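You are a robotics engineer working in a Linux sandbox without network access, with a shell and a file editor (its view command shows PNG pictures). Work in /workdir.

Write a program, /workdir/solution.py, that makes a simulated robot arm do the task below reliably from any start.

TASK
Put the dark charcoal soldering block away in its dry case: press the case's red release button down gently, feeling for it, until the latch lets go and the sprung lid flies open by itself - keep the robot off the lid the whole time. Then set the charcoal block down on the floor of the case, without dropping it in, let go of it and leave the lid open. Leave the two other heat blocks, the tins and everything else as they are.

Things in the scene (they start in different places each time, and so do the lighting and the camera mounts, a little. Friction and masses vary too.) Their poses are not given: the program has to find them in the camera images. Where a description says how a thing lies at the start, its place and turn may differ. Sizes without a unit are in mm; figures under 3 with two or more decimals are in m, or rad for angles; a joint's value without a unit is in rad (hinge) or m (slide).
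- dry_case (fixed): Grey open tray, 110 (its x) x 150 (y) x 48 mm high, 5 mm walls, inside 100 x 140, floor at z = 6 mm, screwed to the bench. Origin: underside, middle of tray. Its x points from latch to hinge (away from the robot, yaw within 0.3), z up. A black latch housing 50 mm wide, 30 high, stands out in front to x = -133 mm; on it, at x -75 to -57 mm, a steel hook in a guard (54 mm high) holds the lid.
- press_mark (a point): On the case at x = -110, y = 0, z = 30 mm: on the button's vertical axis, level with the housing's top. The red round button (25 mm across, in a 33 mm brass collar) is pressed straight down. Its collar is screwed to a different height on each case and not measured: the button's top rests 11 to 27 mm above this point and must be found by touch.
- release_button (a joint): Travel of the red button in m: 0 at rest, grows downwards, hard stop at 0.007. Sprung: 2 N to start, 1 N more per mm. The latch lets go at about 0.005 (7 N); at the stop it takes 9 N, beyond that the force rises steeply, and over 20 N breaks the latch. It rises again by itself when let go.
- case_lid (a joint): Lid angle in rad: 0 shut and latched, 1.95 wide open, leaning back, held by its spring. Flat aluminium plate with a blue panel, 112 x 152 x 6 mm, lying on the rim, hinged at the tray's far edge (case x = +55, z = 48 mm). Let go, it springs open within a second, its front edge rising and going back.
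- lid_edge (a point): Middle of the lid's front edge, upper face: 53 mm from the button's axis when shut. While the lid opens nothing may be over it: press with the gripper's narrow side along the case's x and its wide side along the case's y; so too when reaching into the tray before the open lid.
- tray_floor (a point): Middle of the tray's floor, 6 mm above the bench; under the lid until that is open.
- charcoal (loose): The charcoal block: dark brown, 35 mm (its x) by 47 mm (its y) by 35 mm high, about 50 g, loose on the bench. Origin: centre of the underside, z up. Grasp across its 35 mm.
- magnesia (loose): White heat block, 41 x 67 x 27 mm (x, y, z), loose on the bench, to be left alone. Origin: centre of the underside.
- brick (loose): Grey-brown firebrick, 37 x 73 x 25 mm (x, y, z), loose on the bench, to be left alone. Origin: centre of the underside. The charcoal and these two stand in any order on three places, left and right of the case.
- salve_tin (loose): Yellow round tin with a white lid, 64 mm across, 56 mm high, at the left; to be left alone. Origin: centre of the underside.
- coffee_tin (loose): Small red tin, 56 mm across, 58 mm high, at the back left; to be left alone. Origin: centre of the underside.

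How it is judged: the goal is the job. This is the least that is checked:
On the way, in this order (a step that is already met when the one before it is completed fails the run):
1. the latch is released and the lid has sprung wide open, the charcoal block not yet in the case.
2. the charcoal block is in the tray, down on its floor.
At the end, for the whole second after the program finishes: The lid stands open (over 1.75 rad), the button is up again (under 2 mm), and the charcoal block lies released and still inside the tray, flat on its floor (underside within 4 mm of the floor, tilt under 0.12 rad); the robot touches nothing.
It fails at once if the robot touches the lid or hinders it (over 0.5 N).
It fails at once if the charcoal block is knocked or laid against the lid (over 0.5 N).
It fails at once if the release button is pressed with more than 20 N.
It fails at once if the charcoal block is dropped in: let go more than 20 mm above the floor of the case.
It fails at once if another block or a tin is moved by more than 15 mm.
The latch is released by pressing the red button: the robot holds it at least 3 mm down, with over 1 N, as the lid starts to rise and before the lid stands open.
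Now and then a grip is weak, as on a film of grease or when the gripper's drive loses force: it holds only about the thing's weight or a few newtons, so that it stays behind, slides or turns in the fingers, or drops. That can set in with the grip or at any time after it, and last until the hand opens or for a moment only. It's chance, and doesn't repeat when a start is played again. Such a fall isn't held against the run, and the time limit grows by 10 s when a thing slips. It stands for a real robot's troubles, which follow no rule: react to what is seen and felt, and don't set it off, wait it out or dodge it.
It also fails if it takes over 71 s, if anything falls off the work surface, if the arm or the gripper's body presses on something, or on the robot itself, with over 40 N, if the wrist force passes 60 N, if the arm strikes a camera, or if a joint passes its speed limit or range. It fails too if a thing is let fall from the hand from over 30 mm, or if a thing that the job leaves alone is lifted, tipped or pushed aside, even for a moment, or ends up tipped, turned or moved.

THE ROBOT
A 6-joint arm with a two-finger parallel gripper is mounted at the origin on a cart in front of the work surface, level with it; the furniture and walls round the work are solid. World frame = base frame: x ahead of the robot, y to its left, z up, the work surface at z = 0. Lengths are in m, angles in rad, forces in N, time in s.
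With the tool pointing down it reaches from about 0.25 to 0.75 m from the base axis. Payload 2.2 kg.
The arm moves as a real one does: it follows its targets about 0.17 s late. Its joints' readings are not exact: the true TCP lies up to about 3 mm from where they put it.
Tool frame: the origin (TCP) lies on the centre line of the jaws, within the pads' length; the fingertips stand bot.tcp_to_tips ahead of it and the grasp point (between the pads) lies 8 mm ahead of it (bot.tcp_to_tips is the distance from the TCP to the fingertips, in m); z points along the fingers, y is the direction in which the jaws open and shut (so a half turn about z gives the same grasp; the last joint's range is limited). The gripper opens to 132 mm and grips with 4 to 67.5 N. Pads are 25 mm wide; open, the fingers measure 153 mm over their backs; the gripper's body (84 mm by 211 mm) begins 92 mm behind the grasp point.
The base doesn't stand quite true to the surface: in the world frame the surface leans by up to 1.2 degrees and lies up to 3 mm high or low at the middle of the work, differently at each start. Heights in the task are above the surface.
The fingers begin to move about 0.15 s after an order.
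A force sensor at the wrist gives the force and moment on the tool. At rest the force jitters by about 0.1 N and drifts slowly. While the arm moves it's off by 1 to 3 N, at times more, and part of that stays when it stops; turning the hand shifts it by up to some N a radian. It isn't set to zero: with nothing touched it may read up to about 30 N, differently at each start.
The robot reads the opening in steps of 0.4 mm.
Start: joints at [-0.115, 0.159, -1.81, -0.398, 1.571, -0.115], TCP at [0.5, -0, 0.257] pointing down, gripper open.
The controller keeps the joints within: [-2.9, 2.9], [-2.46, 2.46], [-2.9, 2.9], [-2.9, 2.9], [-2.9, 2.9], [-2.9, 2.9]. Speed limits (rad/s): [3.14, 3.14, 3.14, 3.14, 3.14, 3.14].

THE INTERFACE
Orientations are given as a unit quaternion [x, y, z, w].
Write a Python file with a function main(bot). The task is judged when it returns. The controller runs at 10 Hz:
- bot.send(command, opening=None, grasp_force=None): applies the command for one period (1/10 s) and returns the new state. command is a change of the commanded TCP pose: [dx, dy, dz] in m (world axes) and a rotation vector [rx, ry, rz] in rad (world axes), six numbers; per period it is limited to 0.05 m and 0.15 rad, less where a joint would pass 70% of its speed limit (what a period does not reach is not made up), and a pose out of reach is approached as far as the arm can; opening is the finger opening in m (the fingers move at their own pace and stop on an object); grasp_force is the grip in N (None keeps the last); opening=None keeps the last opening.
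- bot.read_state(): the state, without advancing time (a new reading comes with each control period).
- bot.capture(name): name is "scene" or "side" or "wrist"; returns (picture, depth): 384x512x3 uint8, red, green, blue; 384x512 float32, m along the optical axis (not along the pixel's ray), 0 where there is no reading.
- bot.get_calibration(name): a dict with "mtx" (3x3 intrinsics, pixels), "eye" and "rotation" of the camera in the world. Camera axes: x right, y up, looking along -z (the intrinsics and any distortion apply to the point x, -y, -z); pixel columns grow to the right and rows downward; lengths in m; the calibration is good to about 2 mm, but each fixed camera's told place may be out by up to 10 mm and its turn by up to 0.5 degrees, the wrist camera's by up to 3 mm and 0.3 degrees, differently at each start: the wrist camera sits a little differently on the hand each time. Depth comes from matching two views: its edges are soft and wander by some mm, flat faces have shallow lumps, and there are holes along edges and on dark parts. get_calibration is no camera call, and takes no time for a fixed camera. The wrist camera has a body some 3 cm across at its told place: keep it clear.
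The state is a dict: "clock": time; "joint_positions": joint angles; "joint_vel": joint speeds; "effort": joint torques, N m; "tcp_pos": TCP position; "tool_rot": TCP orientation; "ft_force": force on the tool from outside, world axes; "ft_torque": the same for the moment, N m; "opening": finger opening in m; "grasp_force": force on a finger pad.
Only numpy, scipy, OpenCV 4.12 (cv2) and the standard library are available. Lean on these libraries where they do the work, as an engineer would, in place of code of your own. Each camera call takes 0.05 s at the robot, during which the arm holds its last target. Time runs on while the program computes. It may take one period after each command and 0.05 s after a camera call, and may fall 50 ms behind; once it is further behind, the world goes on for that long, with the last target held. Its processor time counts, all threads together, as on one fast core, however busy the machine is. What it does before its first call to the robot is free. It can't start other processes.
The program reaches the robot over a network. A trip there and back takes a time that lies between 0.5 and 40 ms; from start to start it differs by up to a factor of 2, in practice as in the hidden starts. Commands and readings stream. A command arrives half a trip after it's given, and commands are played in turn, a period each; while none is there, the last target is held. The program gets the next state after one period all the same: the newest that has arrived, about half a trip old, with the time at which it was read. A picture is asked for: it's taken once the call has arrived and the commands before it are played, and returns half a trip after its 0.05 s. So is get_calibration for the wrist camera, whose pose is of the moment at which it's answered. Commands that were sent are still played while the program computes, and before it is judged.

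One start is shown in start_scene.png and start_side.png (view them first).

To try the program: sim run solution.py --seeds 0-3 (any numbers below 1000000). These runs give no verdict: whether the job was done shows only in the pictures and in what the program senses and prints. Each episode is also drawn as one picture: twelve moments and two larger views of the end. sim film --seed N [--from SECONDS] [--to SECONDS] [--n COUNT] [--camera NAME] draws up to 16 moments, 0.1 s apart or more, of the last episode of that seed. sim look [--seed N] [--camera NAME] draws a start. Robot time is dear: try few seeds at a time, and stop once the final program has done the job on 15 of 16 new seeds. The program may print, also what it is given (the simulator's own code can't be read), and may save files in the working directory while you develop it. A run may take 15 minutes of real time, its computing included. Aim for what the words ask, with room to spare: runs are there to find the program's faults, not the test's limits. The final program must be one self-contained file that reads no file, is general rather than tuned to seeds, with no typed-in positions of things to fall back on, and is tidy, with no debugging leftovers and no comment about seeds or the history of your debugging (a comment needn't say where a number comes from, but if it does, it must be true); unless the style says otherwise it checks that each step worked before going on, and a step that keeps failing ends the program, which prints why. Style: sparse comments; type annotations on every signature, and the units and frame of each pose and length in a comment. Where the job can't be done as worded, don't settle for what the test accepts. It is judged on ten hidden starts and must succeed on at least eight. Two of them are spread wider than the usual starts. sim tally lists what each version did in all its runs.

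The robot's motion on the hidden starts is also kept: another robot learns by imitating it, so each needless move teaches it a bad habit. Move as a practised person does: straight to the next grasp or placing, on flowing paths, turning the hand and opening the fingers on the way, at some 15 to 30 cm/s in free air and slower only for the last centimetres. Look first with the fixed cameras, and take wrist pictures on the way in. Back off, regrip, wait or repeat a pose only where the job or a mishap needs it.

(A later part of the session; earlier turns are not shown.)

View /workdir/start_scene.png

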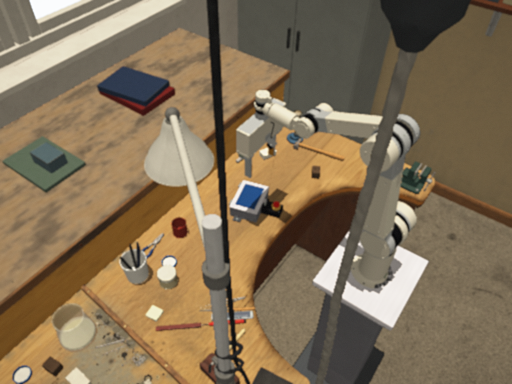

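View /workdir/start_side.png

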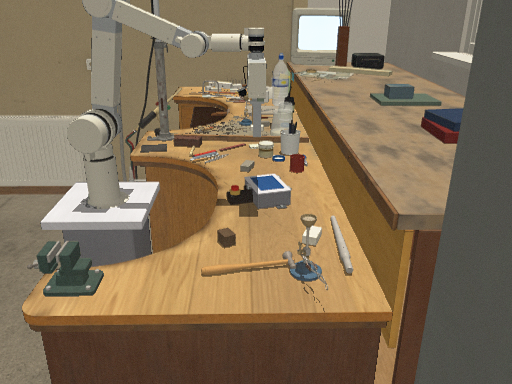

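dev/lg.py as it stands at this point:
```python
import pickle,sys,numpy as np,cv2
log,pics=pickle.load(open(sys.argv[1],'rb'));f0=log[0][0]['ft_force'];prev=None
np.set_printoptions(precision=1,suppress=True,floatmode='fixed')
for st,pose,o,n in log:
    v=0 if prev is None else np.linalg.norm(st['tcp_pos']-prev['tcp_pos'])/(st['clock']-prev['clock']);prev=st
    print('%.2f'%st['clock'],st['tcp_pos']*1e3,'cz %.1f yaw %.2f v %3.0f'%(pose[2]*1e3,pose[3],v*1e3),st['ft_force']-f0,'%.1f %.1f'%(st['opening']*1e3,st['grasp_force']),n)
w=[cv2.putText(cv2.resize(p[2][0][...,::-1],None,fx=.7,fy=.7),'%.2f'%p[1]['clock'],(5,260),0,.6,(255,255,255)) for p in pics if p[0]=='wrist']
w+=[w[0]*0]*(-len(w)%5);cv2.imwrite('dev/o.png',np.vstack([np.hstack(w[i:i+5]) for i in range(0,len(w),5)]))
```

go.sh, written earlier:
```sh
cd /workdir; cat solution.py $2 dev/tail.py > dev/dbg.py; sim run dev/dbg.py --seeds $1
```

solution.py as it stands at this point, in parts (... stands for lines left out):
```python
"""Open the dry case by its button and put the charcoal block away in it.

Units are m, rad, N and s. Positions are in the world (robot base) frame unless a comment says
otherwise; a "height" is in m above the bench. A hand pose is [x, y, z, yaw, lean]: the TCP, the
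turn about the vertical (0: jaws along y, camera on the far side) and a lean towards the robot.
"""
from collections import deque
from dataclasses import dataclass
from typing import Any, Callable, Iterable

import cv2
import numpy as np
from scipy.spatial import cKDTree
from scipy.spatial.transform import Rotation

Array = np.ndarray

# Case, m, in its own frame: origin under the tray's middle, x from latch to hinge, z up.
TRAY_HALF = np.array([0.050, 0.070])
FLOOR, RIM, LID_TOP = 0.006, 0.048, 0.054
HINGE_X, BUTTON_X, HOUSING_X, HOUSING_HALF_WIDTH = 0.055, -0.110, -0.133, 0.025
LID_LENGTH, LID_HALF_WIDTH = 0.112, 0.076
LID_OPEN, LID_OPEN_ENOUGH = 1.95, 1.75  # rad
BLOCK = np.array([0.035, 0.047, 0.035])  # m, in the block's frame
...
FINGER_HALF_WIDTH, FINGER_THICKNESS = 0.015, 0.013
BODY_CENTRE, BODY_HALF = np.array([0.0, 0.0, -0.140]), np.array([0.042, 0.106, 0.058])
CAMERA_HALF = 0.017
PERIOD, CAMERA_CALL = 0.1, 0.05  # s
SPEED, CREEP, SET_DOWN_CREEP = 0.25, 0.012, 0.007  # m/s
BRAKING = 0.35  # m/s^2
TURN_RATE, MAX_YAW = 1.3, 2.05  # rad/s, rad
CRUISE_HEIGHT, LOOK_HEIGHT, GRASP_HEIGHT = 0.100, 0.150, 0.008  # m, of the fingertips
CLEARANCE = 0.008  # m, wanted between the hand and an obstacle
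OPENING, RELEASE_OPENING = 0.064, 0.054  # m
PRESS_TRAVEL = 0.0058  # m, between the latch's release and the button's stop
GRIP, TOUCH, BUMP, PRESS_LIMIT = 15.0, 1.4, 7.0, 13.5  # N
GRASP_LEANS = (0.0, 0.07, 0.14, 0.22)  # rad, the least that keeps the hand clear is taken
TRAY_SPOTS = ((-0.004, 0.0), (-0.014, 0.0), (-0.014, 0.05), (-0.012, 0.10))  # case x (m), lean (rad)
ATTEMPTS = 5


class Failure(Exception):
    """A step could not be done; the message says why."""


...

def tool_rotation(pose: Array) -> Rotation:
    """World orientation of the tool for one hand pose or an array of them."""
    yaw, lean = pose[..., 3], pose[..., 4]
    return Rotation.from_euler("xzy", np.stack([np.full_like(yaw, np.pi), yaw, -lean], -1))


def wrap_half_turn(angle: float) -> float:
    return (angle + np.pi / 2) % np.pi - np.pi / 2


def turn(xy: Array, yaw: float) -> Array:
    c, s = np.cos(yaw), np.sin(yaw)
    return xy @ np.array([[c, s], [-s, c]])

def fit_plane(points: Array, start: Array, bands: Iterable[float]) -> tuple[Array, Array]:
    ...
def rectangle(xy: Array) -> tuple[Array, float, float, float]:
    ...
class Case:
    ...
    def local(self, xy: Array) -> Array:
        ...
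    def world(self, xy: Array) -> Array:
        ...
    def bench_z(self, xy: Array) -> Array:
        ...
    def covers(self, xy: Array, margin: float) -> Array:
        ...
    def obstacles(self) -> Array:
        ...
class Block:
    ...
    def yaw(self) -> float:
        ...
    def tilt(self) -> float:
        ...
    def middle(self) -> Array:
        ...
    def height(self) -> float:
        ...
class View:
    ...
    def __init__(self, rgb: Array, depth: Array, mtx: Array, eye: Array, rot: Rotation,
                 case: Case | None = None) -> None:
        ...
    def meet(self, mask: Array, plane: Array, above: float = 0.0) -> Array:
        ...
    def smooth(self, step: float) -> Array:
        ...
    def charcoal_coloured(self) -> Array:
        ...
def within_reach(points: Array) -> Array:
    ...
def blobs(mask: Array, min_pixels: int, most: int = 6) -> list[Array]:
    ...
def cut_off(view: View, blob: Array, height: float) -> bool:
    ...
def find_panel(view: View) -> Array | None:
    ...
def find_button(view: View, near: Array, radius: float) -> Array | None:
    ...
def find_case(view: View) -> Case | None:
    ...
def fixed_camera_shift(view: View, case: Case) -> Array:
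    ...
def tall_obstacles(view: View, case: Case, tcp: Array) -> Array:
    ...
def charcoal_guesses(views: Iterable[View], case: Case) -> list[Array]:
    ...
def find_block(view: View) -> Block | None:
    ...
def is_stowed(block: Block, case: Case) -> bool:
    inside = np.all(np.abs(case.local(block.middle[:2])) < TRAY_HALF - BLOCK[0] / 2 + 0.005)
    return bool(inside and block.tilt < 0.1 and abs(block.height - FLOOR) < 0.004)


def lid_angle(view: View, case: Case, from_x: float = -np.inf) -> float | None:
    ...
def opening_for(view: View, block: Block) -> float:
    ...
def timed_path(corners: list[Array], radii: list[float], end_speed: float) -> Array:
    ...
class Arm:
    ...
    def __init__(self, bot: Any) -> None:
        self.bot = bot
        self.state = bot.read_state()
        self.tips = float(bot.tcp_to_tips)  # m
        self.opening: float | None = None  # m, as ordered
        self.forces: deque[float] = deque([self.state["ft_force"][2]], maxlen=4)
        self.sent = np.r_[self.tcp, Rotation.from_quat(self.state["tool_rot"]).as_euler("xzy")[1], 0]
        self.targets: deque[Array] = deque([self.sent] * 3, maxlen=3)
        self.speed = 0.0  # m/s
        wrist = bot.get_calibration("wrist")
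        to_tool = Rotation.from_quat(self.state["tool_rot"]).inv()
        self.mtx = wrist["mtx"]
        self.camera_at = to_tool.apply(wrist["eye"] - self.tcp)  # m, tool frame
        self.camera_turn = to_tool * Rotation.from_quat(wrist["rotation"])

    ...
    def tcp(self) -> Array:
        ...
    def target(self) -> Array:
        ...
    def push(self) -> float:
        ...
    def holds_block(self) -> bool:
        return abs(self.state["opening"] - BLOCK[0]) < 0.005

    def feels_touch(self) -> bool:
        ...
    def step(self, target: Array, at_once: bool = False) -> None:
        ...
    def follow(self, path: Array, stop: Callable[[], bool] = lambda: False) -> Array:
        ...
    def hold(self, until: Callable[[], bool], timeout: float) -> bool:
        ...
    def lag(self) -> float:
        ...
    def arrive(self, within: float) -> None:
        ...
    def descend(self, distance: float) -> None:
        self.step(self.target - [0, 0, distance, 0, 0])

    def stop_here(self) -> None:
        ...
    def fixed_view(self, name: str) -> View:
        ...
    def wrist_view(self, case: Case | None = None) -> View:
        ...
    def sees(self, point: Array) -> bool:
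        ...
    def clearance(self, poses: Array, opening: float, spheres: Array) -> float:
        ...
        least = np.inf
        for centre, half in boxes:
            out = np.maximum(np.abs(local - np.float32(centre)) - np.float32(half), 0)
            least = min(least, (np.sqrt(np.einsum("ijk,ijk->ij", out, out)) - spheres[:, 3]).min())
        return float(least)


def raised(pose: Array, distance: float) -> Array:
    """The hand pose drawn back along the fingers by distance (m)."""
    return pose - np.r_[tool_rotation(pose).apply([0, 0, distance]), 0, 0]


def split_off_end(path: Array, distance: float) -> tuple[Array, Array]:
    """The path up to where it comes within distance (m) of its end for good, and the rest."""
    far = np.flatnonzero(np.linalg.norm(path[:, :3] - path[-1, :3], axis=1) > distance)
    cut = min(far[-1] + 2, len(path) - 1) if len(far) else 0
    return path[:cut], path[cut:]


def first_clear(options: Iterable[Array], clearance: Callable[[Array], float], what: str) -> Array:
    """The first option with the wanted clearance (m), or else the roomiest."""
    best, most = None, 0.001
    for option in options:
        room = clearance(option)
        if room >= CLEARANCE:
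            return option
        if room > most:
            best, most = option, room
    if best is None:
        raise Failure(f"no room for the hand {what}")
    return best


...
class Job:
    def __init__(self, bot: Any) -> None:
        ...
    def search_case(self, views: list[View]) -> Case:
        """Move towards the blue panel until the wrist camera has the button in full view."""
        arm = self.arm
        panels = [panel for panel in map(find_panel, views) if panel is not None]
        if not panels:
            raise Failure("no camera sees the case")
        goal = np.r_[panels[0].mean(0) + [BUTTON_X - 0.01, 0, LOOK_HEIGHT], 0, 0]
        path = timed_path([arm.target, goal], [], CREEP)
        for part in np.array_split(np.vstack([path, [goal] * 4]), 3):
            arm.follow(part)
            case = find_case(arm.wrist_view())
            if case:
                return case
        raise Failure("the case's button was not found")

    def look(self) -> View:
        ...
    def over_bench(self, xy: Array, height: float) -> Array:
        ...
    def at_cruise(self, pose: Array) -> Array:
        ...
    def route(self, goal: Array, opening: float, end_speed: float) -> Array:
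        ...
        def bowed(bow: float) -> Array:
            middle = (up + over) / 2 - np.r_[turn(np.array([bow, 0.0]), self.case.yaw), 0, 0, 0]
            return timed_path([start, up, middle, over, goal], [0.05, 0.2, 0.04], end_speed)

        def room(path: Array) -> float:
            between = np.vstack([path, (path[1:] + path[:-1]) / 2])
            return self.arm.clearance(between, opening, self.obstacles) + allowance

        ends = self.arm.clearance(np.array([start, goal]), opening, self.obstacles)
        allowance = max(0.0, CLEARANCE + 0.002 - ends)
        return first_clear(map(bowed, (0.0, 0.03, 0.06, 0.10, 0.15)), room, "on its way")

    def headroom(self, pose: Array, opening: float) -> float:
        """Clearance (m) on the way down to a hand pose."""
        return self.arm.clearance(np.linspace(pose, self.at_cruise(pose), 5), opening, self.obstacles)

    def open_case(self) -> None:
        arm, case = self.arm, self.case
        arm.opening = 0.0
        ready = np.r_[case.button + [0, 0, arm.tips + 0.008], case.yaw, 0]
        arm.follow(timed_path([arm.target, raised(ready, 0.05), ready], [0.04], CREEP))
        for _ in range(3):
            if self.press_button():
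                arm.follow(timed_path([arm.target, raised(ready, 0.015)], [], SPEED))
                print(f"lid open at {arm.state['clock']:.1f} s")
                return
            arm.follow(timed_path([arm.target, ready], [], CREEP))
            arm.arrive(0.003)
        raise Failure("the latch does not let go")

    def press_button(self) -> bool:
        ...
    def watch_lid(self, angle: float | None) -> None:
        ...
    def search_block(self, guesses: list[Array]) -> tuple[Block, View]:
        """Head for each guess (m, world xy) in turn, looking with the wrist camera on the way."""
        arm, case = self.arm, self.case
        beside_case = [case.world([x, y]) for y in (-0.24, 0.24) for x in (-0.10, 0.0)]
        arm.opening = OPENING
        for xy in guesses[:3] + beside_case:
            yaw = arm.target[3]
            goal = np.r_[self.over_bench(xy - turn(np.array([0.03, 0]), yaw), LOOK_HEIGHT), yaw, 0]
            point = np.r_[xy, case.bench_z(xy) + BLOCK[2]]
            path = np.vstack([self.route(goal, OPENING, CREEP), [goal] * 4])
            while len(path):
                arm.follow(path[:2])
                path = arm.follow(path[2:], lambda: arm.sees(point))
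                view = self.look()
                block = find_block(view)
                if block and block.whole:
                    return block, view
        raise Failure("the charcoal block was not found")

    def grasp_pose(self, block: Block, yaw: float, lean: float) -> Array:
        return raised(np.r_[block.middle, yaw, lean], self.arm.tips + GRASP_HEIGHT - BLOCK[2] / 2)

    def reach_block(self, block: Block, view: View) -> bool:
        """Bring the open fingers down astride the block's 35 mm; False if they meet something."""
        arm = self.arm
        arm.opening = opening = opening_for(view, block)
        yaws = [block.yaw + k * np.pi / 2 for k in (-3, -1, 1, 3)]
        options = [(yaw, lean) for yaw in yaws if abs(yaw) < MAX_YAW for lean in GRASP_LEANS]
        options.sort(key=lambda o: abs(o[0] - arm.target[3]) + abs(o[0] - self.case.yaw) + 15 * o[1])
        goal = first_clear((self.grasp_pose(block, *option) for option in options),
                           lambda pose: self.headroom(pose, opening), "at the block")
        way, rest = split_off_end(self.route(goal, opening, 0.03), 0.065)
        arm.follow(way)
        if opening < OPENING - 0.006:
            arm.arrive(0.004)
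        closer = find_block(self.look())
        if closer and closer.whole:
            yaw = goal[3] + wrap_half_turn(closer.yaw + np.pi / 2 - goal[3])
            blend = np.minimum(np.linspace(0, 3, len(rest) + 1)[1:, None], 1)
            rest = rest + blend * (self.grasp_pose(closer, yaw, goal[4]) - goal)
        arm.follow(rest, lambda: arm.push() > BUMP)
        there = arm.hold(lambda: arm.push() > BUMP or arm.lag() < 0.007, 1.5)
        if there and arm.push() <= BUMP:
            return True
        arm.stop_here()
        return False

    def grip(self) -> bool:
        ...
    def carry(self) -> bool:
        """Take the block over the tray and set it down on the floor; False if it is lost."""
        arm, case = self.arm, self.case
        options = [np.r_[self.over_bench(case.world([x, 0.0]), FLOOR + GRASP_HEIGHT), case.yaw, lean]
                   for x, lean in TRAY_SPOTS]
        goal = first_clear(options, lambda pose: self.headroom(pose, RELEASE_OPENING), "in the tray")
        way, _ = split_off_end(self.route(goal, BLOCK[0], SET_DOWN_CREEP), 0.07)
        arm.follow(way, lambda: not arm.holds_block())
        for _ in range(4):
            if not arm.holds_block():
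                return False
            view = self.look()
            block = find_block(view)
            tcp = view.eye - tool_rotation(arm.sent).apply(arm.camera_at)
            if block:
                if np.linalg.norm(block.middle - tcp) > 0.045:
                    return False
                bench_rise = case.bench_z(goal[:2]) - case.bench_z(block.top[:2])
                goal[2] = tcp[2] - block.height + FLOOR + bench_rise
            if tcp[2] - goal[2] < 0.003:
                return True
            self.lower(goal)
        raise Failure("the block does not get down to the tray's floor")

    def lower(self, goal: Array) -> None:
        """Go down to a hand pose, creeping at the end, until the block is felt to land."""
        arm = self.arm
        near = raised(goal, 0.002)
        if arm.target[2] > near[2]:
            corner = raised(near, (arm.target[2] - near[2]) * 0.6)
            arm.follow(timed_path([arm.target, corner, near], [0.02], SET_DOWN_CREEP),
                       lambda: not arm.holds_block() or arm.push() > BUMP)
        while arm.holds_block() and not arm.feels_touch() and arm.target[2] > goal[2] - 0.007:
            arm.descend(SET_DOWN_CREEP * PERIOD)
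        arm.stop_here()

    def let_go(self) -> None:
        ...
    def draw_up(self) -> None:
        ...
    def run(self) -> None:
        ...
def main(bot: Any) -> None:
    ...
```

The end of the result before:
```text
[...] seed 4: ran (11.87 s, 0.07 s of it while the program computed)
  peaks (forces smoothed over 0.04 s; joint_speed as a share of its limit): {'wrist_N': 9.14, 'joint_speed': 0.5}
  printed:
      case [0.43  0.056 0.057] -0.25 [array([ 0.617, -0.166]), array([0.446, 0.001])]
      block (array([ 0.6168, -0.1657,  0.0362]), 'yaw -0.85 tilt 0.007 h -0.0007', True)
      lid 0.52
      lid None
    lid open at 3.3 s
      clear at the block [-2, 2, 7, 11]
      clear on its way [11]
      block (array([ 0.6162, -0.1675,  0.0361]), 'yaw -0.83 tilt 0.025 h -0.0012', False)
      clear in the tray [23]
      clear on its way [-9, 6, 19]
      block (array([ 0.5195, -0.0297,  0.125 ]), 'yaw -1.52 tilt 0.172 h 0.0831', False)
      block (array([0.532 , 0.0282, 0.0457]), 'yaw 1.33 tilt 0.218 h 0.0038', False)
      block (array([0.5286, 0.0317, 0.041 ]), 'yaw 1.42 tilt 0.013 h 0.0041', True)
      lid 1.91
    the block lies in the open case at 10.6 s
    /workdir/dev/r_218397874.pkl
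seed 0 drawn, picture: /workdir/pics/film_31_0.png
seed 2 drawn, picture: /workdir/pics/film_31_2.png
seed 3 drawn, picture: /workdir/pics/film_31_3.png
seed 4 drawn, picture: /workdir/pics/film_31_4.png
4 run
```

```bash
cd /workdir; python3 - <<'E'
s=open('solution.py').read()
def rep(a,b,n=1):
    global s
    assert s.count(a)==n,(a,s.count(a))
    s=s.replace(a,b)
def between(a,b,new):
    global s
    i=s.index(a);j=s.index(b,i);s=s[:i]+new+s[j:]
rep('''A hand pose is [x, y, z, yaw, lean]: the TCP, the
turn about the vertical (0: jaws along y, camera on the far side) and a lean towards the robot.
''','''A hand pose is [x, y, z, yaw, pitch, roll]: the TCP,
the turn about the vertical (0: jaws along y, camera on the far side), the lean away from the
camera's side and the lean along the jaws.
''')
rep("from scipy.spatial import cKDTree","from scipy.signal import lfilter\nfrom scipy.spatial import cKDTree")
rep("from dataclasses import dataclass\n","from dataclasses import dataclass\nfrom itertools import product\n")
between("GRASP_LEANS =","ATTEMPTS =","""# Leans (rad) tried where the upright hand would come too near the lid or the furniture.
PITCHES, ROLLS = (0.0, 0.08, -0.08, 0.16, -0.16, 0.25), (0.0, 0.07, -0.07, 0.14, -0.14)
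""")
between("    yaw, lean = pose[..., 3]","\n\ndef wrap_half","""    angles = np.stack([np.pi + pose[..., 5], -pose[..., 4], pose[..., 3]], axis=-1)
    return Rotation.from_euler("xyz", angles)


def upright(position: Array, yaw: float) -> Array:
    return np.r_[position, yaw, 0.0, 0.0]


def raised(pose: Array, distance: float) -> Array:
    \"\"\"The hand pose drawn back along the fingers by distance (m).\"\"\"
    return pose - upright(tool_rotation(pose).apply([0, 0, distance]), 0.0)
""")
i=s.rindex("def raised(");j=s.index("def split_off_end");s=s[:i]+'''def as_followed(path: Array, start: Array) -> Array:
    """Roughly the poses the lagging arm passes through on a path, two per period."""
    moves = np.repeat(np.vstack([path, [path[-1]] * 4]) - start, 2, axis=0)
    return start + lfilter(np.full(6, 0.3 / 6), [1.0, -0.7], moves, axis=0)


'''+s[j:]
rep('''np.r_[self.tcp, Rotation.from_quat(self.state["tool_rot"]).as_euler("xzy")[1], 0]''','''upright(self.tcp, Rotation.from_quat(self.state["tool_rot"]).as_euler("xyz")[2])''')
rep("[0, 0, distance, 0, 0])","[0, 0, distance, 0, 0, 0])")
rep("np.r_[panels[0].mean(0) + [BUTTON_X - 0.01, 0, LOOK_HEIGHT], 0, 0]","upright(panels[0].mean(0) + [BUTTON_X - 0.01, 0, LOOK_HEIGHT], 0.0)")
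rep("np.r_[turn(np.array([bow, 0.0]), self.case.yaw), 0, 0, 0]","np.r_[turn(np.array([bow, 0.0]), self.case.yaw), 0, 0, 0, 0]")
rep('''            between = np.vstack([path, (path[1:] + path[:-1]) / 2])
            return self.arm.clearance(between, opening, self.obstacles) + allowance
''','''            return self.arm.clearance(as_followed(path, start), opening, self.obstacles) + allowance
''')
rep("np.r_[case.button + [0, 0, arm.tips + 0.008], case.yaw, 0]","upright(case.button + [0, 0, arm.tips + 0.008], case.yaw)")
rep("np.r_[self.over_bench(xy - turn(np.array([0.03, 0]), yaw), LOOK_HEIGHT), yaw, 0]","upright(self.over_bench(xy - turn(np.array([0.03, 0]), yaw), LOOK_HEIGHT), yaw)")
rep('''        return abs(self.state["opening"] - BLOCK[0]) < 0.005''','''        return -0.005 < self.state["opening"] - BLOCK[0] < 0.007''')
rep('''    return bool(inside and block.tilt < 0.1 and abs(block.height - FLOOR) < 0.004)''','''    down = abs(block.top[2] - block.bench_z - BLOCK[2] - FLOOR) < 0.004
    return bool(inside and down and block.tilt < 0.1)''')
between("    def grasp_pose(","        there = arm.hold(",'''    def grasp_pose(self, block: Block, opening: float, most_turn: float) -> Array:
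        """The least turned and leaned hand pose astride the block's 35 mm that has room."""
        arm = self.arm
        yaws = [yaw for yaw in block.yaw + np.array([-3, -1, 1, 3]) * np.pi / 2
                if abs(yaw - arm.target[3]) < most_turn and abs(yaw) < MAX_YAW + 0.2 * (most_turn < 2)]

        def effort(angles: tuple[float, float, float]) -> float:
            yaw, pitch, roll = angles
            return abs(yaw - arm.target[3]) + abs(yaw - self.case.yaw) + 8 * abs(pitch) + 16 * abs(roll)

        def pose(angles: tuple[float, float, float]) -> Array:
            dip = FINGER_HALF_WIDTH * abs(angles[1]) + (opening / 2) * abs(angles[2])
            return raised(np.r_[block.middle, angles], arm.tips + GRASP_HEIGHT + dip - BLOCK[2] / 2)

        return first_clear(map(pose, sorted(product(yaws, PITCHES, ROLLS), key=effort)),
                           lambda option: self.headroom(option, opening), "at the block")

    def reach_block(self, block: Block, view: View) -> bool:
        """Bring the open fingers down round the block; False if they meet something."""
        arm = self.arm
        arm.opening = opening = opening_for(view, block)
        goal = self.grasp_pose(block, opening, [yaw for yaw in jaw_yaws(block) if abs(yaw) < MAX_YAW])
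        arm.follow(short_of_end(self.route(goal, opening, 0.03), 0.07))
        if opening < OPENING - 0.006:
            arm.arrive(0.004)
        closer = find_block(self.look())
        if closer and closer.whole:
            goal = self.grasp_pose(closer, opening, [min(jaw_yaws(closer), key=lambda y: abs(y - goal[3]))])
        arm.follow(self.descent(goal, 0.03), lambda: arm.push() > BUMP)
''')
between("    def grasp_pose(","        def effort(",'''    def grasp_pose(self, block: Block, opening: float, yaws: Iterable[float]) -> Array:
        """The least turned and leaned hand pose astride the block's 35 mm that has room."""
        arm = self.arm

''')
rep('''        goal = self.grasp_pose(block, opening, [yaw for yaw in jaw_yaws(block) if abs(yaw) < MAX_YAW])
''','''        yaws = block.yaw + np.array([-3, -1, 1, 3]) * np.pi / 2
        goal = self.grasp_pose(block, opening, yaws[np.abs(yaws) < MAX_YAW])
''')
rep('''            goal = self.grasp_pose(closer, opening, [min(jaw_yaws(closer), key=lambda y: abs(y - goal[3]))])
''','''            yaw = goal[3] + wrap_half_turn(closer.yaw + np.pi / 2 - goal[3])
            goal = self.grasp_pose(closer, opening, [yaw])
''')
between("def split_off_end(","def first_clear",'''def short_of_end(path: Array, distance: float) -> Array:
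    """The path up to where it comes within distance (m) of its end for good."""
    far = np.flatnonzero(np.linalg.norm(path[:, :3] - path[-1, :3], axis=1) > distance)
    return path[:far[-1] + 2 if len(far) else 0]


''')
rep('''    def headroom(''','''    def descent(self, goal: Array, end_speed: float) -> Array:
        """The last stretch down to a hand pose, which lines up with it early."""
        start = self.arm.target
        return timed_path([start, raised(goal, 0.7 * (start[2] - goal[2])), goal], [0.015], end_speed)

    def headroom(''')
between("        options = [np.r_[self.over_bench(case.world","        for _ in range(4):",'''        pitch, roll = arm.target[4:]
        spots = [(-0.004, pitch, roll), (-0.014, pitch, roll), (-0.014, 0.0, 0.0),
                 (-0.014, 0.05, 0.0), (-0.012, 0.10, 0.0)]  # case x (m), pitch and roll (rad)
        options = (np.r_[self.over_bench(case.world([x, 0.0]), FLOOR + GRASP_HEIGHT), case.yaw, leans]
                   for x, *leans in spots)
        goal = first_clear(options, lambda pose: self.headroom(pose, RELEASE_OPENING), "in the tray")
        way = short_of_end(self.route(goal, BLOCK[0], SET_DOWN_CREEP), 0.07)
        arm.follow(way, lambda: not arm.holds_block())
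''')
rep("            if tcp[2] - goal[2] < 0.003:","            if tcp[2] - goal[2] < (0.002 if block else 0.006):")
rep('''            corner = raised(near, (arm.target[2] - near[2]) * 0.6)
            arm.follow(timed_path([arm.target, corner, near], [0.02], SET_DOWN_CREEP),
''','''            arm.follow(self.descent(near, SET_DOWN_CREEP),
''')
open('solution.py','w').write(s)
E
sh dev/go.sh 4-9 | grep -v "lid 0\.\|lid None\|drawn"
```

```text
seed 4: ran (14.77 s)
  peaks (forces smoothed over 0.04 s; joint_speed as a share of its limit): {'wrist_N': 9.14, 'joint_speed': 0.52}
  printed:
      case [0.43  0.056 0.057] -0.25 [array([ 0.617, -0.166]), array([0.446, 0.001])]
      block (array([ 0.6168, -0.1657,  0.0362]), 'yaw -0.85 tilt 0.007 h -0.0007', True)
    lid open at 3.2 s
      clear at the block [-2, 6, -10, 1, -2, 15]
      clear on its way [15]
      block (array([ 0.616 , -0.168 ,  0.0361]), 'yaw -0.83 tilt 0.030 h -0.0013', False)
      clear in the tray [19]
      clear on its way [-9, 4, 15]
    the block slipped from the fingers
      block (array([ 0.614 , -0.1683,  0.0363]), 'yaw -0.83 tilt 0.012 h -0.0009', False)
      clear on its way [40]
      block (array([ 0.614 , -0.1681,  0.0363]), 'yaw -0.85 tilt 0.008 h -0.0008', False)
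      block (array([ 0.6139, -0.1684,  0.0363]), 'yaw -0.81 tilt 0.010 h -0.0008', True)
      clear at the block [5, 13]
      clear on its way [14]
      block (array([ 0.6144, -0.1677,  0.0357]), 'yaw -0.80 tilt 0.005 h -0.0007', True)
      clear at the block [5, 13]
      clear in the tray [21]
      clear on its way [-10, 2, 14]
      block (array([ 0.5209, -0.026 ,  0.1239]), 'yaw -1.53 tilt 0.021 h 0.0860', True)
      block (array([0.5342, 0.0295, 0.0409]), 'yaw 1.30 tilt 0.012 h 0.0042', True)
      block (array([0.5341, 0.03  , 0.0411]), 'yaw 1.31 tilt 0.012 h 0.0041', True)
      lid 1.91
    the block lies in the open case at 13.5 s
    /workdir/dev/r_218520489.pkl
seed 5: ran (12.62 s, 0.12 s of it while the program computed)
  peaks (forces smoothed over 0.04 s; joint_speed as a share of its limit): {'wrist_N': 9.95, 'joint_speed': 0.34}
  printed:
      case [ 0.538 -0.042  0.048] -0.13 [array([ 0.543, -0.179])]
      block (array([ 0.5417, -0.1793,  0.0315]), 'yaw 0.04 tilt 0.033 h -0.0014', True)
    lid open at 4.3 s
      clear at the block [43]
      clear on its way [38]
      block (array([ 0.5396, -0.1836,  0.0303]), 'yaw 0.02 tilt 0.018 h -0.0011', True)
      clear at the block [49]
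      clear in the tray [9]
      clear on its way [10]
      block (array([ 0.6162, -0.0939,  0.1253]), 'yaw 1.09 tilt 0.023 h 0.0917', False)
      block (array([ 0.6453, -0.056 ,  0.0385]), 'yaw 1.44 tilt 0.022 h 0.0044', True)
      block (array([ 0.645 , -0.0558,  0.0382]), 'yaw 1.45 tilt 0.021 h 0.0040', True)
      lid 1.91
    the block lies in the open case at 11.3 s
    /workdir/dev/r_218520314.pkl
seed 6: ran (13.45 s, 0.07 s of it while the program computed)
  peaks (forces smoothed over 0.04 s; joint_speed as a share of its limit): {'wrist_N': 9.22, 'joint_speed': 0.34}
  printed:
      case [0.455 0.099 0.061] -0.07 [array([ 0.589, -0.245])]
      block (array([ 0.588 , -0.2445,  0.0388]), 'yaw -0.73 tilt 0.013 h -0.0010', True)
    lid open at 4.4 s
      clear at the block [50]
      clear on its way [42]
      block None
      clear in the tray [22]
      clear on its way [23]
      block (array([0.5634, 0.0227, 0.1298]), 'yaw -1.47 tilt 0.018 h 0.0884', True)
      block (array([0.5596, 0.0907, 0.0451]), 'yaw 1.49 tilt 0.016 h 0.0040', True)
      block (array([0.5592, 0.0908, 0.0454]), 'yaw 1.48 tilt 0.016 h 0.0039', True)
      lid 1.92
    the block lies in the open case at 12.1 s
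    /workdir/dev/r_218520487.pkl
seed 7: ran (12.91 s, 0.06 s of it while the program computed)
  peaks (forces smoothed over 0.04 s; joint_speed as a share of its limit): {'wrist_N': 9.37, 'joint_speed': 0.23}
  printed:
      case [0.481 0.094 0.047] -0.16 [array([ 0.468, -0.197])]
      block (array([ 0.4666, -0.1981,  0.0346]), 'yaw 0.76 tilt 0.005 h -0.0006', True)
    lid open at 4.3 s
      clear at the block [1000]
      clear on its way [38]
      block (array([ 0.467 , -0.2006,  0.0343]), 'yaw 0.69 tilt 0.021 h -0.0010', True)
      clear at the block [1000]
      clear in the tray [22]
      clear on its way [21]
      block (array([0.5691, 0.0305, 0.1288]), 'yaw 1.28 tilt 0.018 h 0.0887', True)
      block (array([0.5881, 0.0775, 0.0451]), 'yaw 1.40 tilt 0.021 h 0.0041', True)
      block (array([0.5876, 0.0781, 0.045 ]), 'yaw 1.42 tilt 0.024 h 0.0039', True)
      lid 1.91
    the block lies in the open case at 11.6 s
    /workdir/dev/r_218520392.pkl
seed 8: ran (14.38 s)
  peaks (forces smoothed over 0.04 s; joint_speed as a share of its limit): {'wrist_N': 9.11, 'joint_speed': 0.4}
  printed:
      case [0.457 0.097 0.051] 0.17 [array([ 0.419, -0.304]), array([ 0.421, -0.346]), array([0.477, 0.057])]
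      block None
    lid open at 3.8 s
      clear on its way [40]
      block (array([ 0.4214, -0.3268,  0.0384]), 'yaw 0.38 tilt 0.003 h -0.0006', True)
      clear at the block [1000]
      clear on its way [1000]
      block (array([ 0.4224, -0.3268,  0.0376]), 'yaw 0.38 tilt 0.017 h -0.0009', True)
      clear at the block [1000]
      clear in the tray [22]
      clear on its way [20]
      block (array([0.5491, 0.0728, 0.1243]), 'yaw -1.50 tilt 0.003 h 0.0884', False)
      block (array([0.5621, 0.1156, 0.0405]), 'yaw -1.39 tilt 0.008 h 0.0042', True)
      block (array([0.5625, 0.1156, 0.0409]), 'yaw -1.42 tilt 0.006 h 0.0042', True)
      lid 1.9
    the block lies in the open case at 13.1 s
    /workdir/dev/r_218559869.pkl
seed 9: ran (12.27 s)
  peaks (forces smoothed over 0.04 s; joint_speed as a share of its limit): {'wrist_N': 10.06, 'joint_speed': 0.25}
  printed:
      case [0.486 0.043 0.056] 0.17 [array([0.491, 0.318])]
      block None
    lid open at 3.6 s
      clear on its way [43]
      block (array([0.5053, 0.3179, 0.034 ]), 'yaw -1.05 tilt 0.010 h -0.0009', True)
      clear at the block [1000]
      clear on its way [104]
      block (array([0.507 , 0.3205, 0.032 ]), 'yaw -1.03 tilt 0.013 h -0.0010', True)
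      clear at the block [1000]
      clear in the tray [22]
      clear on its way [22]
      block (array([0.5727, 0.106 , 0.1239]), 'yaw -1.32 tilt 0.016 h 0.0897', False)
      block (array([0.5899, 0.0588, 0.0386]), 'yaw -1.39 tilt 0.011 h 0.0042', True)
      block (array([0.5902, 0.0596, 0.0385]), 'yaw -1.40 tilt 0.014 h 0.0040', True)
      lid 1.91
    the block lies in the open case at 11.0 s
    /workdir/dev/r_218565192.pkl
6 run
```

```bash
cd /workdir; python3 dev/lg.py dev/r_218520489.pkl | sed -n '28,100p'; cp dev/o.png dev/o1.png; python3 dev/lg.py dev/r_218520487.pkl | sed -n '16,42p'; python3 -c "
import cv2,numpy as np
cv2.imwrite('dev/o.png',np.vstack([cv2.imread('dev/o1.png'),cv2.imread('dev/o.png')]))"; sim film --seed 4 --from 4.5 --to 12 --n 16 --camera side
```

View /workdir/dev/o.png

```text
3.13 [430.1  55.6  72.3] cz 75.9 yaw -0.25 v   0 [-4.4  0.5  7.1] 0.4 3.4 follow<open_case
3.23 [430.0  55.6  72.7] cz 85.2 yaw -0.25 v   3 [4.1 0.6 4.4] 0.4 2.7 follow<open_case
3.33 [427.3  55.6  76.0] cz 100.5 yaw -0.23 v  43 [1.0 0.1 0.1] 0.4 0.1 follow<reach_block
3.43 [426.6  55.5  85.1] cz 112.5 yaw -0.19 v  91 [ 0.9  0.8 -0.7] 3.6 0.0 follow<reach_block
3.53 [432.2  51.3  97.9] cz 120.1 yaw -0.12 v 146 [-0.4  2.4  0.3] 26.7 0.0 follow<reach_block
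3.63 [442.0  40.5 108.6] cz 121.5 yaw -0.04 v 181 [-0.8  2.7 -0.3] 53.7 0.0 follow<reach_block
3.73 [455.2  24.3 116.6] cz 121.4 yaw 0.04 v 224 [1.3 0.7 2.2] 62.9 0.0 follow<reach_block
3.83 [470.1   6.0 120.8] cz 121.2 yaw 0.13 v 240 [-0.4 -0.6  0.7] 63.7 0.0 follow<reach_block
3.93 [484.6 -13.0 121.2] cz 120.9 yaw 0.21 v 240 [-0.4  0.5 -0.6] 64.1 0.0 follow<reach_block
4.03 [499.4 -32.4 121.0] cz 120.7 yaw 0.29 v 244 [-0.1 -1.0 -3.2] 64.1 0.0 follow<reach_block
4.13 [514.4 -51.8 120.8] cz 120.5 yaw 0.37 v 245 [-0.3 -1.5 -2.4] 64.1 0.0 follow<reach_block
4.23 [529.5 -71.3 120.5] cz 120.2 yaw 0.46 v 246 [ 1.6 -1.1 -1.5] 64.1 0.0 follow<reach_block
4.33 [544.5 -90.8 120.2] cz 119.7 yaw 0.54 v 247 [ 0.5  0.5 -1.8] 64.1 0.0 follow<reach_block
4.43 [ 559.7 -110.3  119.8] cz 115.7 yaw 0.62 v 247 [ 0.8 -2.6 -0.1] 64.1 0.0 follow<reach_block
4.53 [ 574.9 -129.4  118.0] cz 105.2 yaw 0.68 v 244 [ 1.6  0.0 -0.7] 64.1 0.0 follow<reach_block
4.70 [ 594.0 -153.0  108.1] cz 88.9 yaw 0.71 v 192 [ 1.5 -1.2  0.1] 64.1 0.0 follow<reach_block
4.80 [ 600.2 -159.4   98.3] cz 71.1 yaw 0.72 v 132 [ 1.3 -1.5  2.4] 64.1 0.0 follow<reach_block
4.90 [ 605.3 -163.0   83.3] cz 56.1 yaw 0.72 v 162 [ 1.5 -0.4  0.1] 64.1 0.0 follow<reach_block
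5.00 [ 608.4 -163.9   67.2] cz 44.5 yaw 0.72 v 164 [ 0.6  0.1 -0.1] 64.1 0.0 follow<reach_block
5.10 [ 609.9 -164.3   53.1] cz 36.4 yaw 0.72 v 142 [ 0.9  1.1 -1.4] 64.1 0.0 follow<reach_block
5.20 [ 611.9 -165.0   42.9] cz 32.0 yaw 0.72 v 104 [ 0.3 -0.4 -1.5] 64.1 0.0 hold<reach_block
5.30 [ 613.7 -165.7   36.4] cz 30.4 yaw 0.72 v  67 [ 0.5  0.1 -0.4] 64.1 0.0 hold<reach_block
5.40 [ 614.7 -166.1   33.0] cz 30.4 yaw 0.72 v  37 [ 0.2 -0.3 -0.7] 64.1 0.0 hold<grip
5.50 [ 615.3 -166.3   31.7] cz 30.4 yaw 0.72 v  14 [ 0.6 -0.2 -0.2] 60.9 0.0 hold<grip
5.60 [ 615.8 -166.5   31.6] cz 30.4 yaw 0.72 v   5 [ 0.8 -0.6 -0.2] 37.8 0.0 hold<grip
5.70 [ 615.9 -166.5   31.6] cz 30.4 yaw 0.72 v   2 [ 0.4 -0.2  0.6] 34.6 15.0 hold<grip
5.80 [ 616.0 -166.5   31.6] cz 38.4 yaw 0.72 v   1 [ 0.4 -0.3  0.2] 34.6 15.0 follow<carry
5.90 [ 615.5 -166.4   32.2] cz 54.3 yaw 0.72 v   7 [ 0.4 -0.9 -1.6] 35.0 3.4 follow<carry
6.00 [ 614.2 -166.7   41.4] cz 77.8 yaw 0.71 v  93 [ 0.2 -1.2 -2.2] 35.0 3.3 follow<carry
6.10 [ 613.7 -168.7   61.4] cz 98.2 yaw 0.69 v 201 [ 0.5  0.2 -0.1] 27.1 0.0 follow<carry
6.20 [ 610.0 -167.9   83.5] cz 110.7 yaw 0.66 v 224 [1.0 1.1 1.2] 3.2 0.0 hold<let_go
6.30 [ 603.4 -165.0  101.1] cz 115.6 yaw 0.64 v 191 [-0.5 -0.5  0.9] 4.0 0.0 hold<let_go
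6.40 [ 597.0 -162.6  112.1] cz 115.6 yaw 0.64 v 129 [ 1.0 -0.5  1.1] 27.1 0.0 hold<let_go
6.50 [ 592.2 -161.0  115.9] cz 115.6 yaw 0.64 v  63 [-0.2  0.7 -0.4] 49.4 0.0 hold<let_go
6.60 [ 590.0 -159.4  116.3] cz 117.4 yaw 0.64 v  27 [ 0.3  0.1 -0.2] 53.3 0.0 follow<draw_up
6.77 [ 588.8 -157.7  117.5] cz 123.9 yaw 0.64 v  15 [ 0.8 -0.3 -0.2] 54.1 0.0 follow<search_block
6.87 [ 585.5 -157.3  117.7] cz 134.5 yaw 0.64 v  33 [-0.3  0.3 -1.7] 57.3 0.0 follow<search_block
6.97 [ 584.9 -160.4  124.1] cz 146.5 yaw 0.64 v  71 [ 1.8 -0.1 -0.3] 63.3 0.0 follow<search_block
7.13 [ 587.3 -168.9  140.8] cz 156.0 yaw 0.64 v 114 [ 1.2 -0.7 -0.1] 64.1 0.0 follow<search_block
7.23 [ 586.8 -172.9  147.2] cz 163.1 yaw 0.64 v  75 [-0.1 -0.8 -0.4] 64.1 0.0 follow<search_block
7.40 [ 588.3 -179.3  158.7] cz 159.9 yaw 0.66 v  79 [ 0.5 -0.4  0.9] 64.1 0.0 follow<reach_block
7.50 [ 590.4 -181.0  162.2] cz 147.1 yaw 0.69 v  45 [-0.5 -0.6  1.2] 64.1 0.0 follow<reach_block
7.60 [ 594.1 -181.1  158.4] cz 125.2 yaw 0.73 v  53 [-0.2  0.6  2.5] 64.1 0.0 follow<reach_block
7.70 [ 602.1 -180.1  146.2] cz 103.9 yaw 0.75 v 146 [2.6 0.0 2.0] 64.1 0.0 follow<reach_block
7.87 [ 607.7 -175.9  116.0] cz 84.1 yaw 0.76 v 186 [2.0 0.3 0.5] 64.1 0.0 follow<reach_block
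7.97 [ 610.8 -174.8  102.8] cz 67.1 yaw 0.77 v 136 [0.8 0.9 0.2] 64.1 0.0 follow<reach_block
8.07 [ 612.7 -173.5   86.5] cz 53.1 yaw 0.77 v 165 [ 0.1 -1.9 -0.9] 64.1 0.0 follow<reach_block
8.17 [ 613.7 -172.2   70.4] cz 42.2 yaw 0.77 v 162 [ 0.2 -2.3  0.1] 64.1 0.0 follow<reach_block
8.27 [ 614.6 -171.2   57.0] cz 34.5 yaw 0.77 v 135 [0.8 0.0 0.4] 64.1 0.0 follow<reach_block
8.37 [ 614.8 -170.2   45.7] cz 30.4 yaw 0.77 v 114 [-0.4  0.4 -0.3] 64.1 0.0 hold<reach_block
8.47 [ 614.4 -169.3   37.2] cz 28.9 yaw 0.77 v  85 [-0.6  0.7 -0.3] 64.1 0.0 hold<reach_block
8.57 [ 614.3 -168.8   32.7] cz 28.9 yaw 0.77 v  45 [-0.2 -0.3 -0.8] 64.1 0.0 hold<reach_block
8.67 [ 614.4 -168.7   31.0] cz 28.9 yaw 0.77 v  17 [ 0.8 -0.2 -0.0] 64.1 0.0 hold<grip
8.77 [ 614.5 -168.6   30.5] cz 28.9 yaw 0.77 v   5 [ 0.5 -0.2 -0.1] 60.9 0.0 hold<grip
8.87 [ 614.4 -168.6   30.3] cz 28.9 yaw 0.77 v   2 [ 0.5 -0.3 -0.1] 37.8 0.0 hold<grip
8.97 [ 614.5 -168.6   30.3] cz 28.9 yaw 0.77 v   0 [ 0.5 -0.3  1.2] 35.4 14.7 hold<grip
9.07 [ 614.5 -168.6   30.3] cz 36.9 yaw 0.77 v   0 [ 0.3 -0.3  1.4] 35.4 14.7 follow<carry
9.17 [ 613.8 -168.3   30.5] cz 53.0 yaw 0.77 v   7 [ 0.4 -0.7 -0.9] 35.4 14.7 follow<carry
9.27 [ 611.9 -167.5   38.6] cz 76.8 yaw 0.76 v  84 [ 2.1 -1.0 -2.4] 35.4 14.7 follow<carry
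9.37 [ 610.9 -167.2   57.2] cz 97.7 yaw 0.74 v 186 [ 1.9 -0.1 -0.7] 35.4 14.7 follow<carry
9.47 [ 608.0 -166.0   79.1] cz 112.2 yaw 0.68 v 222 [ 2.3 -0.0  0.2] 35.4 14.7 follow<carry
9.57 [ 600.7 -160.0   98.0] cz 118.9 yaw 0.61 v 211 [ 0.5 -1.5  1.7] 35.4 14.7 follow<carry
9.67 [ 588.2 -147.6  109.7] cz 120.5 yaw 0.53 v 212 [ 1.2 -1.1  1.7] 35.4 14.7 follow<carry
9.77 [ 573.6 -131.3  115.4] cz 120.6 yaw 0.45 v 226 [ 0.0 -0.7  1.7] 35.4 14.7 follow<carry
9.87 [ 558.8 -113.2  117.6] cz 120.7 yaw 0.35 v 235 [-1.2 -2.0  0.5] 35.4 14.7 follow<carry
9.97 [544.7 -93.8 118.2] cz 120.8 yaw 0.24 v 240 [-1.7 -3.1  0.0] 35.4 14.7 follow<carry
10.07 [532.7 -73.2 118.5] cz 120.9 yaw 0.13 v 238 [-1.5 -1.7 -1.7] 35.4 14.7 follow<carry
10.17 [524.2 -51.7 118.7] cz 120.0 yaw 0.00 v 232 [-0.6 -0.7  0.2] 35.4 14.7 follow<carry
10.27 [520.2 -29.8 118.5] cz 114.4 yaw -0.11 v 223 [-0.2  1.4 -1.7] 35.4 14.6 follow<carry
10.43 [521.9   0.4 118.5] cz 102.7 yaw -0.20 v 182 [-0.7  1.8  0.2] 35.4 14.7 follow<lower<carry
10.53 [523.7  12.1 112.8] cz 86.8 yaw -0.24 v 131 [-0.8 -0.3 -1.0] 35.4 14.7 follow<lower<carry
10.63 [526.0  21.9 100.9] cz 71.5 yaw -0.25 v 156 [-1.9  0.1 -1.1] 35.4 14.7 follow<lower<carry
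10.73 [528.7  27.4  86.9] cz 59.3 yaw -0.25 v 153 [-0.4 -1.1 -1.9] 35.4 14.7 follow<lower<carry
1.88 [456.2  98.2  88.2] cz 84.2 yaw -0.07 v  23 [-0.3 -0.0 -0.0] 0.4 0.0 descend<press_button<open_case
1.98 [456.2  98.4  86.6] cz 83.0 yaw -0.07 v  16 [ 0.0  0.1 -0.2] 0.4 0.0 descend<press_button<open_case
2.08 [456.1  98.5  85.2] cz 81.8 yaw -0.07 v  14 [-0.2  0.1 -0.0] 0.4 0.0 descend<press_button<open_case
2.17 [456.0  98.6  83.8] cz 80.6 yaw -0.07 v  13 [ 0.1 -0.1 -0.3] 0.4 0.0 descend<press_button<open_case
2.27 [456.0  98.6  82.5] cz 79.4 yaw -0.07 v  13 [0.3 0.1 0.1] 0.4 0.0 descend<press_button<open_case
2.38 [456.0  98.6  81.3] cz 78.2 yaw -0.07 v  13 [-0.1  0.1 -0.3] 0.4 0.0 descend<press_button<open_case
2.48 [455.9  98.6  80.0] cz 77.0 yaw -0.07 v  12 [0.0 0.1 0.1] 0.4 0.0 descend<press_button<open_case
2.58 [455.9  98.6  78.8] cz 75.8 yaw -0.07 v  12 [ 0.4 -0.1  0.5] 0.4 0.0 descend<press_button<open_case
2.67 [455.9  98.6  77.6] cz 74.6 yaw -0.07 v  12 [ 0.1  0.1 -0.1] 0.4 0.0 descend<press_button<open_case
2.77 [455.9  98.6  76.4] cz 73.4 yaw -0.07 v  12 [ 0.2 -0.6  0.4] 0.4 0.0 descend<press_button<open_case
2.88 [455.9  98.6  75.2] cz 72.2 yaw -0.07 v  12 [-1.1 -0.3  2.6] 0.4 1.4 descend<press_button<open_case
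2.98 [456.0  98.6  74.2] cz 71.1 yaw -0.07 v  10 [-3.3 -0.4  5.2] 0.4 2.6 descend<press_button<open_case
3.08 [455.9  98.6  73.1] cz 70.3 yaw -0.07 v  11 [-3.4  0.1  6.5] 0.4 3.1 descend<press_button<open_case
3.17 [455.9  98.6  72.2] cz 70.0 yaw -0.07 v   9 [-4.0  0.1  7.2] 0.4 3.5 descend<press_button<open_case
3.27 [455.9  98.6  71.6] cz 70.0 yaw -0.07 v   6 [-4.5 -0.2  7.5] 0.4 3.7 descend<press_button<open_case
3.44 [455.9  98.6  71.2] cz 70.0 yaw -0.07 v   2 [-4.4 -0.0  7.8] 0.4 3.8 descend<press_button<open_case
3.61 [455.9  98.6  71.2] cz 70.0 yaw -0.07 v   0 [-4.3 -0.5  7.2] 0.4 3.6 descend<press_button<open_case
3.77 [455.9  98.6  71.1] cz 69.8 yaw -0.07 v   0 [-4.5 -0.4  7.6] 0.4 3.8 descend<press_button<open_case
3.94 [455.9  98.6  71.0] cz 69.6 yaw -0.07 v   1 [-4.2 -0.2  6.8] 0.4 3.3 descend<press_button<open_case
4.11 [455.9  98.6  70.8] cz 69.4 yaw -0.07 v   2 [-3.6 -0.3  6.8] 0.4 3.2 descend<press_button<open_case
4.28 [455.9  98.6  70.6] cz 74.9 yaw -0.07 v   1 [-3.7 -0.1  6.6] 0.4 3.3 follow<open_case
4.38 [455.8  98.6  71.0] cz 86.0 yaw -0.07 v   4 [4.9 1.6 4.0] 0.4 2.4 follow<open_case
4.47 [452.4  98.3  74.9] cz 103.5 yaw -0.06 v  51 [-0.2 -0.2 -1.6] 0.4 0.0 follow<reach_block
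4.58 [451.7  98.0  86.0] cz 117.1 yaw -0.03 v 112 [-0.7  0.3  0.1] 3.6 0.0 follow<reach_block
4.67 [455.3  92.9 100.8] cz 125.1 yaw 0.02 v 160 [-0.6  0.8  1.8] 26.7 0.0 follow<reach_block
4.78 [461.4  80.2 112.6] cz 126.7 yaw 0.08 v 185 [1.0 1.0 1.8] 53.7 0.0 follow<reach_block
4.88 [469.4  61.5 119.3] cz 126.6 yaw 0.15 v 213 [ 1.6  0.6 -0.2] 62.9 0.0 follow<reach_block
picture: /workdir/pics/part_0_4.png
```

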